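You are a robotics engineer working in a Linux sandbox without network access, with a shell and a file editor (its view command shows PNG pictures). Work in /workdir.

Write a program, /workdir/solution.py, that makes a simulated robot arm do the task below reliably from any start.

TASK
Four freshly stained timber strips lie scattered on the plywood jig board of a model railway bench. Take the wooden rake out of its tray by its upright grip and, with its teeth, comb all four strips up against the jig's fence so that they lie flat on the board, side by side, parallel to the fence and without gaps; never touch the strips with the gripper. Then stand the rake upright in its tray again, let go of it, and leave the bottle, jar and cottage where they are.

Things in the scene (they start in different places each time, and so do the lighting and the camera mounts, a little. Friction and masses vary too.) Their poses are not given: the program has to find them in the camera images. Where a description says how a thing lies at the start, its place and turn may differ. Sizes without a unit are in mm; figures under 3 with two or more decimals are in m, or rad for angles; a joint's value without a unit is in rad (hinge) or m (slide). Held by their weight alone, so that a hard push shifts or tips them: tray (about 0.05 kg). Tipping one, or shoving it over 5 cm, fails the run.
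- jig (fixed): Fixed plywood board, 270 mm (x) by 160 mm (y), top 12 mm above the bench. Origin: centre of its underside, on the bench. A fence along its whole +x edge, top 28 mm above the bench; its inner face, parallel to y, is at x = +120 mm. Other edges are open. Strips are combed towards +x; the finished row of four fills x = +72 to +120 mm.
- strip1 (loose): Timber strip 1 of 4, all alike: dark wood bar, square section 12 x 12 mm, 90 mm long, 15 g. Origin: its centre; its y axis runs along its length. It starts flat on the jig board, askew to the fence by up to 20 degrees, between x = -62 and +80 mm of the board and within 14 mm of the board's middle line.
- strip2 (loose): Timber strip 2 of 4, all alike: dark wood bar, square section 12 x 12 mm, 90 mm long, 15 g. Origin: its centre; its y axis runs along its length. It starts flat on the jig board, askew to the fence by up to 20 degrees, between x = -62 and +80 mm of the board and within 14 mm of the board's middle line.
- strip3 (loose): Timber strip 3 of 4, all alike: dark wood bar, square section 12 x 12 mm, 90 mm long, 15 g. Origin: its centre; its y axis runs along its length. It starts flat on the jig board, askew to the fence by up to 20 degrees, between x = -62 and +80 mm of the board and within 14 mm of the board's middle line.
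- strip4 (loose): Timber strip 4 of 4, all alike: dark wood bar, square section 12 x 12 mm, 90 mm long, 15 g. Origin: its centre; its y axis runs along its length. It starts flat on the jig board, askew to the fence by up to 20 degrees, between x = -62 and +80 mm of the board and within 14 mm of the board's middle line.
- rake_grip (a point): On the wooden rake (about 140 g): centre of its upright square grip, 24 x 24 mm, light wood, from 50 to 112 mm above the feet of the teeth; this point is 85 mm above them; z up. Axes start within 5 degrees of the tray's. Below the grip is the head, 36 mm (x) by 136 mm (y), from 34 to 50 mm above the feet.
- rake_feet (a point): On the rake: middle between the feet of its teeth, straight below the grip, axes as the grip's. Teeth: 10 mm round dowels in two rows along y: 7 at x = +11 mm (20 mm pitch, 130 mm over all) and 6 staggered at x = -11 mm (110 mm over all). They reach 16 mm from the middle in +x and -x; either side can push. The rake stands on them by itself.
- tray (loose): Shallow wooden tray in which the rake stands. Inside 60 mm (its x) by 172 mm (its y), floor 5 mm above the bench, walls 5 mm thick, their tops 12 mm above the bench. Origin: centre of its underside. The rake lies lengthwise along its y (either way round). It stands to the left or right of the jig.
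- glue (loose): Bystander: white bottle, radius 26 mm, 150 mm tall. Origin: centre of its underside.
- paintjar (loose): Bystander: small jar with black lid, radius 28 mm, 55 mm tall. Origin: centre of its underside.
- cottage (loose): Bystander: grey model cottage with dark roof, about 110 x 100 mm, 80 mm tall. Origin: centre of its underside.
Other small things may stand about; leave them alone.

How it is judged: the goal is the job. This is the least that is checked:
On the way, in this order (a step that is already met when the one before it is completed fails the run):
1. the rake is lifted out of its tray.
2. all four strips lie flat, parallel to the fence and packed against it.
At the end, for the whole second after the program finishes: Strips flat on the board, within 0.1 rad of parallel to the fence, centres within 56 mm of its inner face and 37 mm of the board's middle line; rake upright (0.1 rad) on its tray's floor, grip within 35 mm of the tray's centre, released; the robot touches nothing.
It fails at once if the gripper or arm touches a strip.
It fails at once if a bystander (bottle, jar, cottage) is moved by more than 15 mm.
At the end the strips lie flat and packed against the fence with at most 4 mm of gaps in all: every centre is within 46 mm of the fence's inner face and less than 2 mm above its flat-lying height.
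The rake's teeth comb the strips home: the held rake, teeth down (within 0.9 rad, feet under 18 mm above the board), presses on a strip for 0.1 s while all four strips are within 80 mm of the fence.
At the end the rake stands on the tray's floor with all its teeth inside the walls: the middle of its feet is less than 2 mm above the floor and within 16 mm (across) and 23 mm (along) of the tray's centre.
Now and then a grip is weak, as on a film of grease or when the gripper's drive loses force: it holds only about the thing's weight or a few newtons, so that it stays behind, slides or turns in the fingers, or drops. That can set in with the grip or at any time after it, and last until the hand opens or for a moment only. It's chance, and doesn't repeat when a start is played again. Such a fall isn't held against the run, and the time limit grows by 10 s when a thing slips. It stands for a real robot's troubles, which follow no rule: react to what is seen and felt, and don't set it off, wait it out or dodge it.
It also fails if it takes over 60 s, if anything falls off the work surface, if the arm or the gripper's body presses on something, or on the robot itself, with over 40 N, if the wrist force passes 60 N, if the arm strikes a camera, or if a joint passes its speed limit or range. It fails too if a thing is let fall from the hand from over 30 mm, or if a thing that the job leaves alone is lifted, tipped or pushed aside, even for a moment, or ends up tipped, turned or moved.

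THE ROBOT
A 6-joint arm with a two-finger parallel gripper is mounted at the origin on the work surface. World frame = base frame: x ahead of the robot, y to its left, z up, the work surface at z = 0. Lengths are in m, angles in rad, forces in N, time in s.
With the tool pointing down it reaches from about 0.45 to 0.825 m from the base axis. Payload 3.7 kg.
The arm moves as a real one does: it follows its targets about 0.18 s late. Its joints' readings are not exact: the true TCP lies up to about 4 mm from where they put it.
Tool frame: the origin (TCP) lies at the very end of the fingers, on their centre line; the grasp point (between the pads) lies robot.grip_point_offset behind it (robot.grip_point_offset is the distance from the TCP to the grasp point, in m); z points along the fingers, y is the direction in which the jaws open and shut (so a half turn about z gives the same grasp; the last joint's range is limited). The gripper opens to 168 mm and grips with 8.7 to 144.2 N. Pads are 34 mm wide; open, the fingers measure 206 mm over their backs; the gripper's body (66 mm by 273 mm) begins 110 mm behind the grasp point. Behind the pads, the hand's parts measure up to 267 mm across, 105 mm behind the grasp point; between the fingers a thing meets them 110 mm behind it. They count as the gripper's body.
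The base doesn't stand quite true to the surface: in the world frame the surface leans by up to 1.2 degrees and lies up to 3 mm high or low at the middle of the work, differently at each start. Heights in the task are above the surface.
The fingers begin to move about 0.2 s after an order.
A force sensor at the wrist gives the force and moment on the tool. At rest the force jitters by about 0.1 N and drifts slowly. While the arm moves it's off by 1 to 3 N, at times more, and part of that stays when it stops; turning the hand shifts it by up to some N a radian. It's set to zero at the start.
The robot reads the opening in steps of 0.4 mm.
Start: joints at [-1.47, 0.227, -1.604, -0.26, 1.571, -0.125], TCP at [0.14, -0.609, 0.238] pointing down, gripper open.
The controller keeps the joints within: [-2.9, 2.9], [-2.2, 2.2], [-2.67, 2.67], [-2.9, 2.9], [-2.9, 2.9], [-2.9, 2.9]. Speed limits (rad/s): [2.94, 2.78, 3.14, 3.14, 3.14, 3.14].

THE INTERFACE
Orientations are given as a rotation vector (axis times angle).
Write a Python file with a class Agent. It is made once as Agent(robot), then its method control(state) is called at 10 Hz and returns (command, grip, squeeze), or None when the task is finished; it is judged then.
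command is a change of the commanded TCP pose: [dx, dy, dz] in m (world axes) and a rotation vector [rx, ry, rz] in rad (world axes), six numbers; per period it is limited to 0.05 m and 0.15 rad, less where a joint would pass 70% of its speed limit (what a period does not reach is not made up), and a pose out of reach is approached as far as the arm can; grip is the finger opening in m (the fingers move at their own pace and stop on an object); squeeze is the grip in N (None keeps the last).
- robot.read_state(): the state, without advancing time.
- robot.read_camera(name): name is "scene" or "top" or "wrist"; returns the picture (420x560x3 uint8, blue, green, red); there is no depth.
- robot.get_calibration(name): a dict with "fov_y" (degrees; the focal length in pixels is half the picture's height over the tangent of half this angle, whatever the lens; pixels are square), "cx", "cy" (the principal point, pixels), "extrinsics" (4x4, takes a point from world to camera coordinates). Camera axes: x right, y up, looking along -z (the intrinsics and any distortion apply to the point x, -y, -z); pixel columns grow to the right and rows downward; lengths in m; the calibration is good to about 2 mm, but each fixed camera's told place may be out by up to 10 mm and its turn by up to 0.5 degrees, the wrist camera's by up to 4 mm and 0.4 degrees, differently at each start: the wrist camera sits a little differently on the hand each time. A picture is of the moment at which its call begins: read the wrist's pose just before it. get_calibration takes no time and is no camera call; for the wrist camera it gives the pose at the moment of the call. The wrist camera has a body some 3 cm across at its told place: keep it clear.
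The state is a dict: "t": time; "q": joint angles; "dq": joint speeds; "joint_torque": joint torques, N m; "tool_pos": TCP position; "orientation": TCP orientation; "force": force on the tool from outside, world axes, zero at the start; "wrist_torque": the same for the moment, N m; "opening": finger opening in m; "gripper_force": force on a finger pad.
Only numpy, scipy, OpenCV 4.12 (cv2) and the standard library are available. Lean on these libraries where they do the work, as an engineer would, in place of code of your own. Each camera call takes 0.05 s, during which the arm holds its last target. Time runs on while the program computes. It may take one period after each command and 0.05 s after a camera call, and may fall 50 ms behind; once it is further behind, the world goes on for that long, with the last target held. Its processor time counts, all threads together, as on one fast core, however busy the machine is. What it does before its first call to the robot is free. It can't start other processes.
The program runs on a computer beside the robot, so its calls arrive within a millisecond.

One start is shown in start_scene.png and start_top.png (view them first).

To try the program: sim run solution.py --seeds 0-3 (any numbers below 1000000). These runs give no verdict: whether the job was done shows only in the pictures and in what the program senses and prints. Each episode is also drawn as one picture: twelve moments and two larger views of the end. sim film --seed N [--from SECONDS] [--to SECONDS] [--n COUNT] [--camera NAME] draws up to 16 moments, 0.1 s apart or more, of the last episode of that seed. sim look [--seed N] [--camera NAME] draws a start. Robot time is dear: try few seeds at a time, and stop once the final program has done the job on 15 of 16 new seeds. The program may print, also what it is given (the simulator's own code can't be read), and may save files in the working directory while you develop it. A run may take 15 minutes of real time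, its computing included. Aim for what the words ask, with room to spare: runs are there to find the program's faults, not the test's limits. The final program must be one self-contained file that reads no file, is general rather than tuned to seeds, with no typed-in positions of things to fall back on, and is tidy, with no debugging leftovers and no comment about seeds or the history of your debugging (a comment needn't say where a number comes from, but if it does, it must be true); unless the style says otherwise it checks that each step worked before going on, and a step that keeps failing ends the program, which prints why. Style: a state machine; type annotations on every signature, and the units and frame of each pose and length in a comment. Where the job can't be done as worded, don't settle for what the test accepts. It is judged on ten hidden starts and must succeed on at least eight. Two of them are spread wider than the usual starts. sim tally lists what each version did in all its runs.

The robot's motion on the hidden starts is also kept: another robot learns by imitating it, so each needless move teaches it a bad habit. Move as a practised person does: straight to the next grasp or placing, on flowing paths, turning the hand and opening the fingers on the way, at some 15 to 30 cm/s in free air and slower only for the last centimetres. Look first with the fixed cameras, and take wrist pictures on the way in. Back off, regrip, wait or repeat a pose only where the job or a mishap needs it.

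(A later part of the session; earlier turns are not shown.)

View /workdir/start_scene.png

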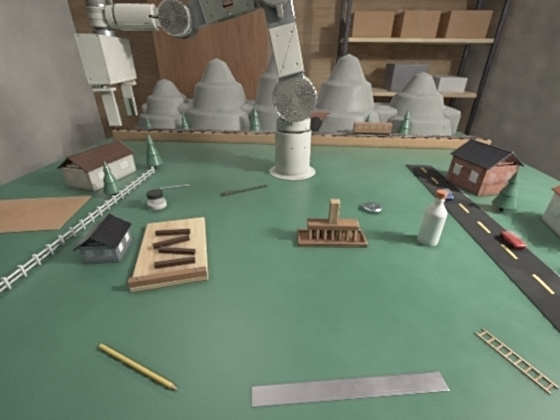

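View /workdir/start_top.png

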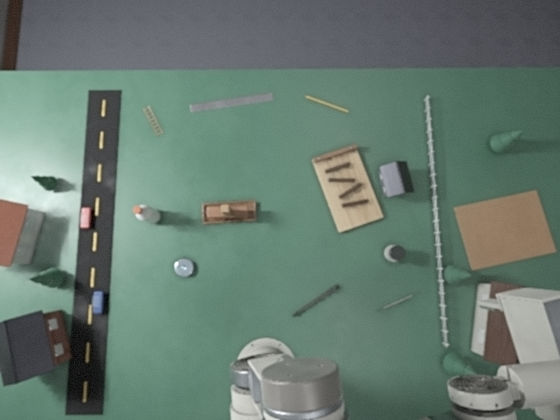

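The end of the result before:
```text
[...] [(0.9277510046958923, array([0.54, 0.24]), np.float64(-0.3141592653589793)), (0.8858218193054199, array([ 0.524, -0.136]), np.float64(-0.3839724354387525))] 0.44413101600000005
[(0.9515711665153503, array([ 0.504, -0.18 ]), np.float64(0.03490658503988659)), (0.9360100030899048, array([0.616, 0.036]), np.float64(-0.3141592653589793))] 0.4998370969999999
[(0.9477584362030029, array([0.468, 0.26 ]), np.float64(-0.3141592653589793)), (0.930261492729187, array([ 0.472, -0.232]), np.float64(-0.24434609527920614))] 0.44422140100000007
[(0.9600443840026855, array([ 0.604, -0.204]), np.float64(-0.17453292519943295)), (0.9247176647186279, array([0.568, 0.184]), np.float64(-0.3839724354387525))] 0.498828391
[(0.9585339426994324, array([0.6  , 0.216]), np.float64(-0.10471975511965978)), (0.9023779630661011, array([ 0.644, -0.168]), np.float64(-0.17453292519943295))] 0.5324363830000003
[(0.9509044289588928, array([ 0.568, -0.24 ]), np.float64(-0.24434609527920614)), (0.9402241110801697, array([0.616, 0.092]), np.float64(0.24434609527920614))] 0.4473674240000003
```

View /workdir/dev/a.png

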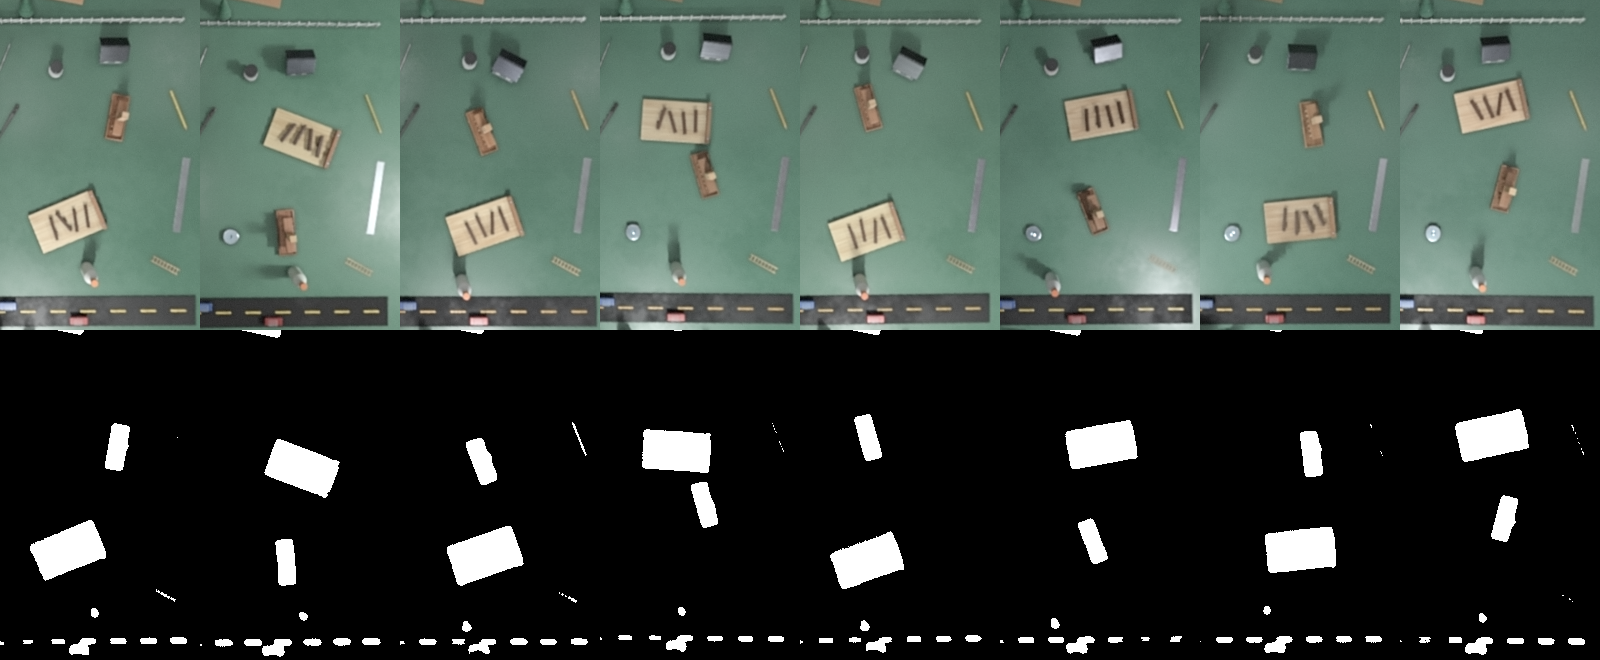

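```bash
cd /workdir; sim run dev/exp1.py --seeds 3; sim run dev/exp1.py --seeds 5-6; cat > dev/m2.py <<'E'
import pickle,cv2,numpy as np
np.set_printoptions(precision=4,suppress=True,linewidth=200)
rows=[]
for k in [151391,159073,349269]:
    j,t,L=pickle.load(open(f'dev/w_{k}.pkl','rb'))
    rows.append(np.vstack([L[i][2] for i in (20,30,46,len(L)-1)]))
    if k==151391:
        for st,c,im,p in L: print(round(st['t'],2),(st['tool_pos']-p)*1e3,st['q'].round(2),st['force'].round(1),st['wrist_torque'].round(2),round(st['opening'],4),round(st['gripper_force'],1))
cv2.imwrite('dev/a.png',np.hstack(rows))
E
python3 dev/m2.py
```

View /workdir/dev/a.png

```text
seed 3: ran (12.33 s, 0.28 s of it while the program computed)
  peaks (forces smoothed over 0.04 s; joint_speed as a share of its limit): {'wrist_N': 2.81, 'joint_speed': 0.27}
seed 3 drawn, picture: /workdir/pics/film_9_3.png
1 run
seed 5: ran (12.31 s, 0.26 s of it while the program computed)
  peaks (forces smoothed over 0.04 s; joint_speed as a share of its limit): {'wrist_N': 1.83, 'joint_speed': 0.28}
seed 6: ran (12.28 s, 0.23 s of it while the program computed)
  peaks (forces smoothed over 0.04 s; joint_speed as a share of its limit): {'wrist_N': 3.1, 'joint_speed': 0.22}
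seed 5 drawn, picture: /workdir/pics/film_11_5.png
seed 6 drawn, picture: /workdir/pics/film_11_6.png
2 run
0.28 [0. 0. 0.] [-1.47  0.23 -1.6  -0.26  1.57 -0.13] [-0.1 -0.1 -0.1] [ 0.01 -0.   -0.01] 0.1679 0.0
0.43 [-3.3361 -0.8069  0.188 ] [-1.47  0.23 -1.6  -0.26  1.57 -0.13] [-0.6 -0.  -0.1] [-0.03  0.04  0.01] 0.1679 0.0
0.58 [-10.9317  -2.8437   0.789 ] [-1.47  0.23 -1.6  -0.26  1.57 -0.12] [-1.5  0.  -0.1] [-0.01  0.12 -0.01] 0.1646 0.0
0.73 [-18.6374  -5.7893   1.9911] [-1.45  0.23 -1.61 -0.26  1.57 -0.1 ] [-1.2 -0.3 -0.6] [-0.04  0.12  0.01] 0.1436 0.0
0.88 [-25.9586  -8.5644   2.3806] [-1.43  0.23 -1.61 -0.26  1.57 -0.07] [-0.9  0.2 -0.5] [-0.04  0.13 -0.  ] 0.1201 0.0
1.03 [-32.8832 -12.1975   2.9691] [-1.39  0.23 -1.61 -0.27  1.57 -0.02] [-1.7  0.  -1.8] [-0.05  0.14 -0.  ] 0.0969 0.0
1.18 [-39.0422 -16.6733   3.6644] [-1.35  0.23 -1.62 -0.27  1.57  0.04] [-1.1 -1.6 -1. ] [-0.06  0.14 -0.  ] 0.0744 0.0
1.33 [-44.0188 -21.8963   4.3807] [-1.29  0.23 -1.62 -0.28  1.57  0.12] [-1.3 -1.4  0.4] [-0.07  0.14  0.  ] 0.0703 0.0
1.48 [-47.5916 -27.6811   4.7502] [-1.23  0.23 -1.63 -0.29  1.57  0.2 ] [-0.1 -1.2 -1.5] [-0.08  0.13  0.01] 0.0699 0.0
1.63 [-49.6204 -33.8589   4.9942] [-1.16  0.23 -1.63 -0.29  1.57  0.3 ] [-1.9 -2.1  0.3] [-0.09  0.12  0.  ] 0.0699 0.0
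1.78 [-50.0338 -40.1733   5.2211] [-1.09  0.23 -1.64 -0.3   1.57  0.4 ] [-0.5 -1.1 -0.8] [-0.09  0.09  0.01] 0.0699 0.0
1.93 [-49.381  -46.6895   5.42  ] [-1.01  0.23 -1.65 -0.31  1.57  0.51] [-0.2 -3.1 -0.6] [-0.08  0.08  0.01] 0.0699 0.0
2.08 [-48.3836 -53.7733   5.6505] [-0.93  0.23 -1.66 -0.32  1.57  0.62] [-1.8 -0.8  0.5] [-0.1   0.05  0.01] 0.0699 0.0
2.23 [-46.9096 -61.1273   5.8741] [-0.85  0.23 -1.66 -0.33  1.57  0.74] [ 0.2 -2.1  0.5] [-0.1   0.05 -0.  ] 0.0699 0.0
2.38 [-44.5842 -67.8905   5.6164] [-0.77  0.23 -1.67 -0.34  1.57  0.85] [-1.1 -0.3  1.4] [-0.1   0.03  0.02] 0.0699 0.0
2.53 [-41.1956 -73.1763   5.1754] [-0.69  0.23 -1.68 -0.34  1.57  0.96] [-0.6 -1.9  0.6] [-0.1   0.01  0.01] 0.0699 0.0
2.68 [-36.5987 -76.1876   5.2854] [-0.61  0.23 -1.7  -0.35  1.57  1.08] [ 0.6 -1.3 -1.9] [-0.1   0.03  0.02] 0.0699 0.0
2.83 [-31.1808 -75.9819   5.2292] [-0.53  0.23 -1.71 -0.36  1.57  1.19] [ 0.6 -0.9  0.5] [-0.07 -0.    0.01] 0.0699 0.0
2.98 [-25.7582 -73.0948   5.0203] [-0.45  0.22 -1.72 -0.37  1.57  1.3 ] [ 0.3 -0.9 -0.9] [-0.04 -0.    0.02] 0.0699 0.0
3.13 [-21.0137 -68.5156   4.7406] [-0.38  0.22 -1.73 -0.38  1.57  1.4 ] [-0.6 -0.3 -0.6] [-0.04 -0.01  0.01] 0.0699 0.0
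3.28 [-17.2284 -62.7052   4.403 ] [-0.31  0.22 -1.74 -0.39  1.57  1.49] [ 1.8 -0.8 -0.6] [-0.01 -0.01  0.01] 0.0699 0.0
3.43 [-14.4803 -55.9028   4.02  ] [-0.25  0.22 -1.75 -0.4   1.57  1.57] [-1.4 -0.1  0.3] [ 0.02  0.01 -0.01] 0.0699 0.0
3.58 [-12.7509 -48.3367   3.6033] [-0.2   0.22 -1.76 -0.4   1.57  1.64] [-1.  -0.  -0.3] [ 0.04 -0.    0.01] 0.0699 0.0
3.73 [-11.9267 -40.2246   3.1593] [-0.16  0.21 -1.76 -0.41  1.57  1.7 ] [ 0.3 -0.   0.5] [0.05 0.02 0.01] 0.0699 0.0
3.88 [-11.8195 -31.8739   2.7106] [-0.13  0.21 -1.77 -0.41  1.57  1.74] [-0.1  0.7 -0.3] [0.08 0.03 0.01] 0.0699 0.0
4.03 [-12.1371 -24.0485   2.3747] [-0.11  0.21 -1.77 -0.41  1.57  1.77] [ 0.1 -0.2 -0.4] [ 0.08  0.03 -0.  ] 0.0699 0.0
4.18 [-12.2836 -19.2504   7.3714] [-0.1   0.21 -1.77 -0.41  1.57  1.78] [ 0.4  0.2 -0.9] [0.05 0.02 0.01] 0.0699 0.0
4.33 [-11.911  -18.3216  17.9928] [-0.1   0.22 -1.78 -0.43  1.57  1.79] [-0.7 -1.4  0.2] [ 0.01  0.04 -0.  ] 0.0699 0.0
4.48 [-12.3212 -18.0651  22.646 ] [-0.1   0.23 -1.8  -0.46  1.57  1.79] [-0.2  0.2  0.4] [-0.    0.06 -0.  ] 0.0699 0.0
4.63 [-12.9028 -17.8215  19.751 ] [-0.1   0.26 -1.83 -0.51  1.57  1.79] [-1.   0.3 -0.9] [0.01 0.05 0.  ] 0.0699 0.0
4.78 [-13.3078 -17.6856  10.504 ] [-0.1   0.28 -1.85 -0.55  1.57  1.79] [-0.2 -1.1 -1.5] [-0.    0.03 -0.01] 0.0699 0.0
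4.93 [-12.9504 -17.587    7.4425] [-0.1   0.29 -1.86 -0.57  1.57  1.79] [ 0.  -0.4 -1.3] [-0.    0.02  0.01] 0.0699 0.0
5.08 [-12.0904 -17.5618  14.7562] [-0.1   0.3  -1.86 -0.59  1.57  1.79] [ 0.5 -0.9  0.5] [0.   0.04 0.02] 0.0699 0.0
5.23 [-12.0275 -17.5275  20.4712] [-0.1   0.31 -1.88 -0.62  1.57  1.79] [-0.4 -1.4  0.3] [ 0.01  0.06 -0.  ] 0.0699 0.0
5.38 [-12.6428 -17.4643  20.6611] [-0.1   0.34 -1.89 -0.66  1.57  1.79] [ 0.7 -0.6 -0.2] [0.01 0.07 0.01] 0.0699 0.0
5.53 [-13.0647 -17.4226  16.434 ] [-0.1   0.37 -1.91 -0.71  1.57  1.79] [-0.2 -0.  -1.3] [0.   0.04 0.  ] 0.0699 0.0
5.68 [-13.161  -17.4164   8.7741] [-0.1   0.4  -1.92 -0.74  1.57  1.79] [-0.4 -0.4 -0.7] [-0.01  0.03  0.01] 0.0699 0.0
5.83 [-12.9238 -17.4393   3.3621] [-0.1   0.41 -1.92 -0.76  1.57  1.79] [ 0.3 -0.6 -1. ] [ 0.02  0.03 -0.  ] 0.0699 0.0
5.98 [-12.3541 -17.4911   2.8595] [-0.1   0.41 -1.92 -0.76  1.57  1.79] [-0.  -0.2 -0.4] [0.   0.02 0.  ] 0.0699 0.0
6.13 [-12.1877 -17.5117   2.9112] [-0.1   0.41 -1.92 -0.76  1.57  1.79] [ 0.1 -0.1 -0.3] [0.01 0.02 0.01] 0.0699 0.0
6.28 [-12.4009 -17.4891   2.4518] [-0.1   0.41 -1.92 -0.76  1.57  1.79] [ 0.2 -0.2 -0.2] [ 0.    0.03 -0.  ] 0.0699 0.0
6.43 [-12.5091 -17.4777   2.2038] [-0.1   0.41 -1.92 -0.76  1.57  1.79] [ 0.3 -0.2 -0.3] [ 0.01  0.01 -0.01] 0.0666 0.0
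6.58 [-12.5378 -17.4743   2.1393] [-0.1   0.41 -1.92 -0.76  1.57  1.79] [ 0.2 -0.1 -0.1] [-0.01  0.02  0.01] 0.0456 0.0
6.73 [-12.5434 -17.4656   2.1133] [-0.1   0.41 -1.92 -0.76  1.57  1.79] [-0.   1.1 -1.4] [ 0.16  0.11 -0.03] 0.0232 60.3
6.88 [-12.6454 -17.4708   1.9827] [-0.1   0.41 -1.92 -0.76  1.57  1.79] [-0.  -0.5 -0.1] [-0.08  0.02  0.01] 0.0232 59.9
7.03 [-12.6472 -17.4705   1.9827] [-0.1   0.41 -1.92 -0.76  1.57  1.79] [-0.1 -0.5 -0.3] [-0.09  0.02  0.01] 0.0232 59.8
7.18 [-12.6456 -17.4688   1.9832] [-0.1   0.41 -1.92 -0.76  1.57  1.79] [ 0.  -0.4 -0.2] [-0.08  0.02 -0.01] 0.0232 59.8
7.33 [-12.6539 -17.4712  -1.3635] [-0.1   0.41 -1.92 -0.76  1.57  1.79] [ 0.1 -0.6  0.3] [-0.09 -0.05 -0.01] 0.0232 59.9
7.48 [-14.1696 -17.3187  -9.3099] [-0.1   0.41 -1.92 -0.76  1.57  1.79] [-0.  -0.3 -3.3] [-0.01  0.04  0.  ] 0.0232 59.8
7.63 [-13.216  -17.4124 -11.7034] [-0.1   0.39 -1.92 -0.73  1.57  1.79] [ 0.6  0.  -2.3] [-0.03 -0.01  0.  ] 0.0232 59.8
7.78 [-12.2358 -17.5067  -9.0864] [-0.1   0.37 -1.91 -0.7   1.57  1.79] [-0.3 -1.1 -1.5] [-0.02 -0.    0.  ] 0.0232 59.8
7.93 [-12.0001 -17.5312  -3.213 ] [-0.1   0.35 -1.9  -0.68  1.57  1.79] [-0.2 -0.1 -0.6] [-0.02  0.01  0.  ] 0.0232 59.8
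8.08 [-10.7031 -14.4415   1.0669] [-0.1   0.34 -1.89 -0.66  1.57  1.79] [ 0.5 -0.4 -1.5] [-0.03 -0.    0.  ] 0.0232 59.8
8.23 [-6.7399 -7.4048  2.2495] [-0.1   0.34 -1.9  -0.66  1.57  1.78] [ 0.7  0.9 -1.3] [ 0.1 -0.1  0. ] 0.0232 59.8
8.38 [-3.7444 -0.9399  1.3549] [-0.12  0.33 -1.91 -0.66  1.57  1.76] [ 0.3  0.1 -0.9] [ 0.1  -0.06  0.  ] 0.0232 59.8
8.53 [0.7484 4.2899 1.8576] [-0.14  0.31 -1.94 -0.67  1.57  1.72] [ 1.1  0.1 -1.9] [ 0.09 -0.07 -0.01] 0.0232 59.8
8.68 [5.1542 8.4604 2.1315] [-0.17  0.28 -1.97 -0.68  1.57  1.67] [ 1.4  0.4 -1. ] [ 0.08 -0.09 -0.01] 0.0232 59.8
8.83 [ 9.2201 11.0941  2.1769] [-0.21  0.25 -2.02 -0.69  1.57  1.6 ] [ 0.1  1.3 -1.3] [ 0.07 -0.09 -0.01] 0.0232 59.8
8.98 [12.7548 11.931   2.2727] [-0.26  0.21 -2.07 -0.7   1.57  1.53] [ 3.1 -1.  -1.9] [ 0.04 -0.1  -0.01] 0.0232 59.8
9.13 [15.4127 11.1059  2.3683] [-0.31  0.17 -2.12 -0.72  1.57  1.44] [ 1.1  0.2 -3. ] [ 0.02 -0.09 -0.01] 0.0232 59.8
9.28 [16.9234  8.9026  2.4638] [-0.37  0.12 -2.18 -0.73  1.57  1.36] [ 0.5  0.2 -1.2] [-0.01 -0.08 -0.  ] 0.0232 59.8
9.43 [17.0765  5.6855  2.545 ] [-0.42  0.07 -2.23 -0.73  1.57  1.27] [-0.6 -0.1 -1.3] [-0.02 -0.06 -0.01] 0.0232 59.8
9.58 [15.7996  1.8869  2.6122] [-0.48  0.02 -2.28 -0.74  1.57  1.18] [-0.1 -0.8 -0.3] [-0.04 -0.04 -0.02] 0.0232 59.8
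9.73 [13.1985 -2.1502  2.7195] [-0.53 -0.02 -2.33 -0.74  1.57  1.1 ] [ 0.5 -1.2 -1.4] [-0.05 -0.03  0.01] 0.0232 59.8
9.88 [ 9.6925 -6.312   3.1161] [-0.57 -0.07 -2.37 -0.74  1.57  1.02] [ 1.  -1.  -1.1] [-0.06 -0.01 -0.  ] 0.0232 59.8
10.03 [ 4.7199 -9.9362  3.1188] [-0.61 -0.11 -2.4  -0.73  1.57  0.96] [-0.6  0.6 -2.7] [-0.05  0.04 -0.  ] 0.0232 59.8
10.18 [ -0.995  -13.1977   3.1027] [-0.64 -0.14 -2.43 -0.73  1.57  0.91] [-0.4 -0.5 -2.3] [-0.07  0.08 -0.01] 0.0232 59.8
10.33 [ -7.1649 -15.7164   2.6889] [-0.66 -0.16 -2.45 -0.72  1.57  0.88] [-1.  -1.1 -1.9] [-0.05  0.09  0.  ] 0.0232 59.8
10.48 [-11.1626 -17.0886   2.2758] [-0.67 -0.16 -2.45 -0.72  1.57  0.87] [-1.  -0.4 -2.1] [-0.04  0.07  0.  ] 0.0232 59.8
10.63 [-12.1913 -17.2181   1.9609] [-0.67 -0.17 -2.46 -0.72  1.57  0.86] [-0.3 -0.  -2.2] [-0.03  0.02  0.  ] 0.0232 59.8
10.78 [-12.449  -17.2023   1.8465] [-0.67 -0.17 -2.46 -0.72  1.57  0.86] [ 0.  -0.2 -2.2] [-0.03  0.03 -0.  ] 0.0232 59.8
10.93 [-12.4901 -17.3111   1.9742] [-0.67 -0.17 -2.46 -0.72  1.57  0.86] [ 0.1 -0.2 -1.9] [-0.02  0.01  0.01] 0.0232 59.8
```

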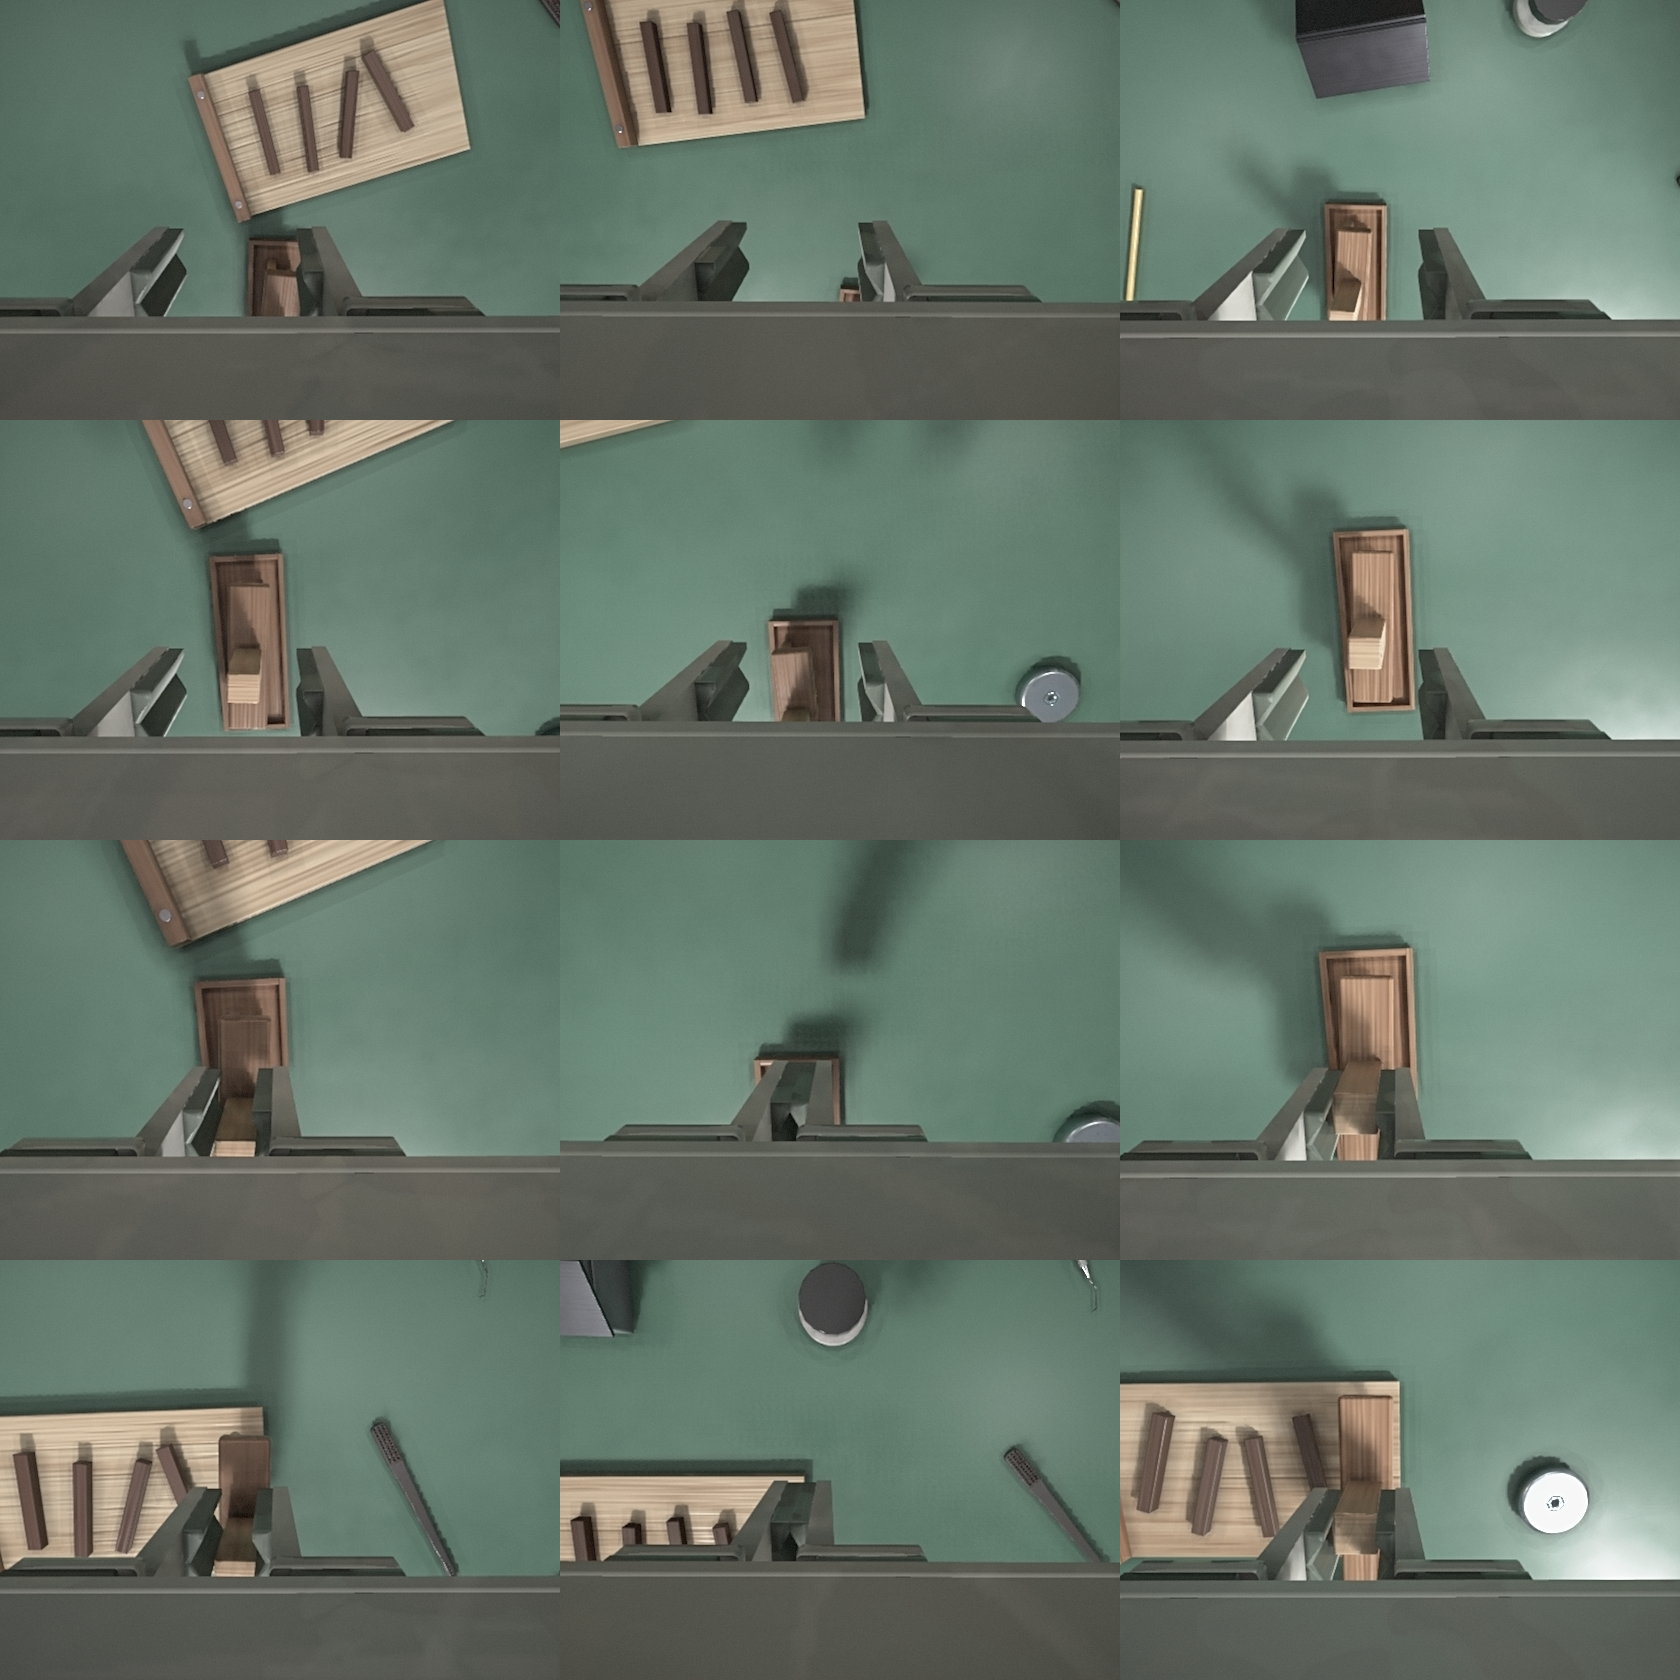

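```bash
cd /workdir; cat > dev/m3.py <<'E'
import pickle,cv2,numpy as np
cols=[]
for k,i in [(151391,30),(151391,-1),(159073,30),(349269,28),(349269,-1)]:
    j,t,L=pickle.load(open(f'dev/w_{k}.pkl','rb'))
    im=L[i][2][110:320,190:310]; f=np.log(im.astype(np.float32)+8)
    red=np.clip((f[...,2]-f[...,1])*300+110,0,255).astype(np.uint8)
    ye=np.clip((2*f[...,1]-f[...,0]-f[...,2])*500+128,0,255).astype(np.uint8)
    cols.append(cv2.resize(np.vstack([cv2.convertScaleAbs(im,alpha=1.3),cv2.cvtColor(red,8),cv2.cvtColor(ye,8)]),None,fx=3,fy=3,interpolation=0))
cv2.imwrite('dev/a.png',np.hstack(cols))
E
python3 dev/m3.py
```

View /workdir/dev/a.png

View /workdir/pics/film_11_6.png

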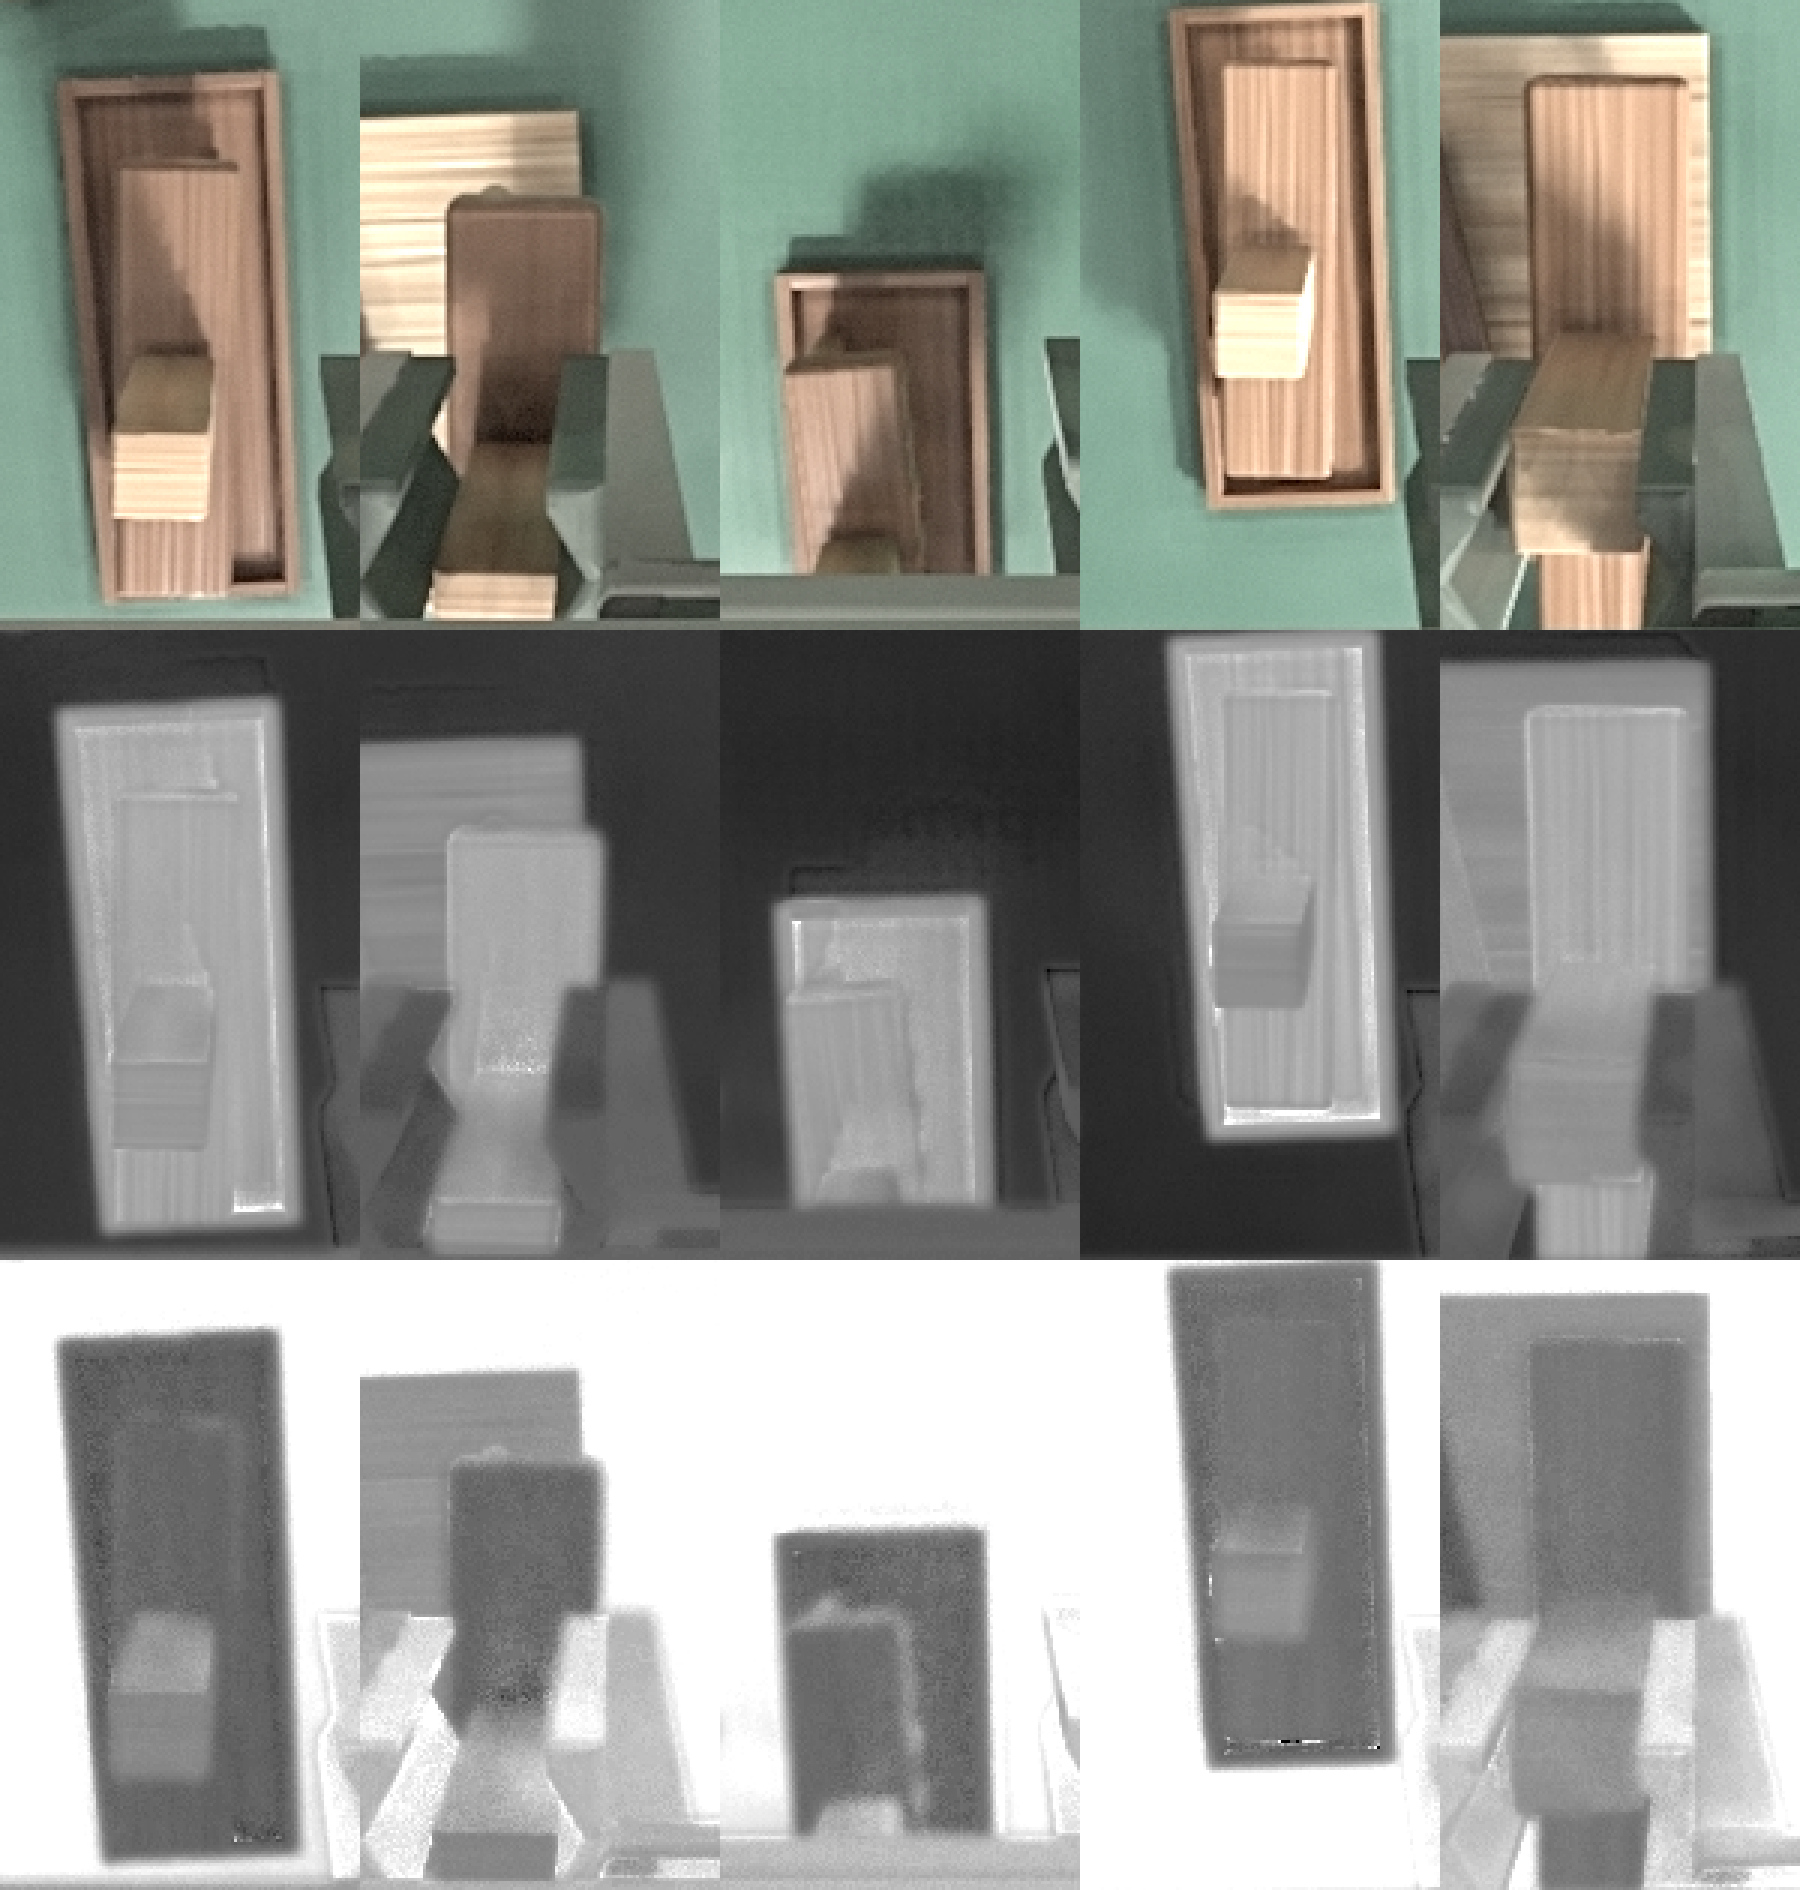

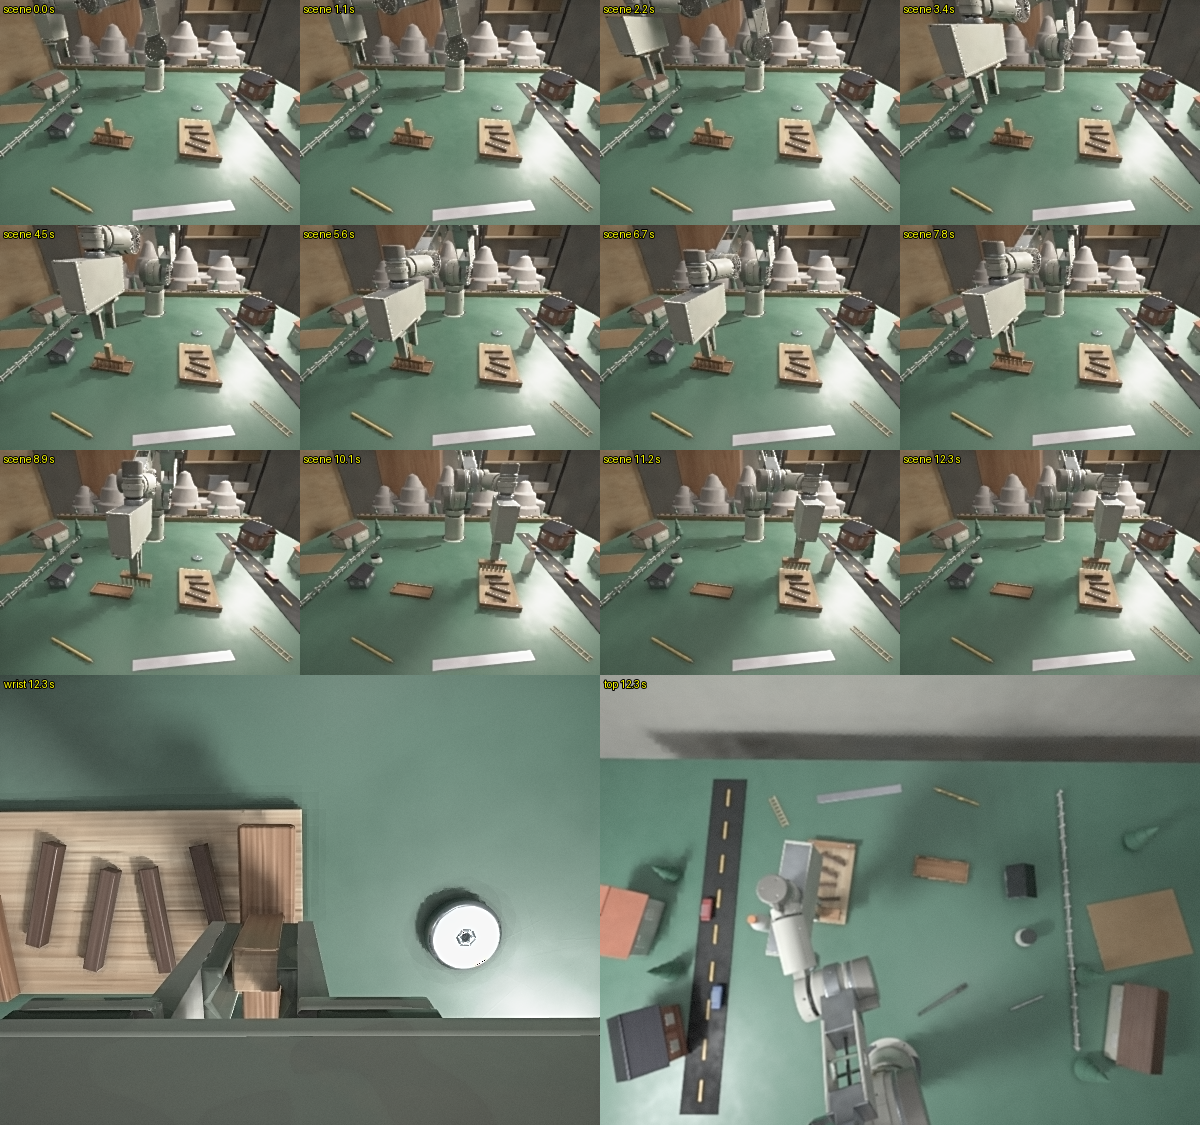

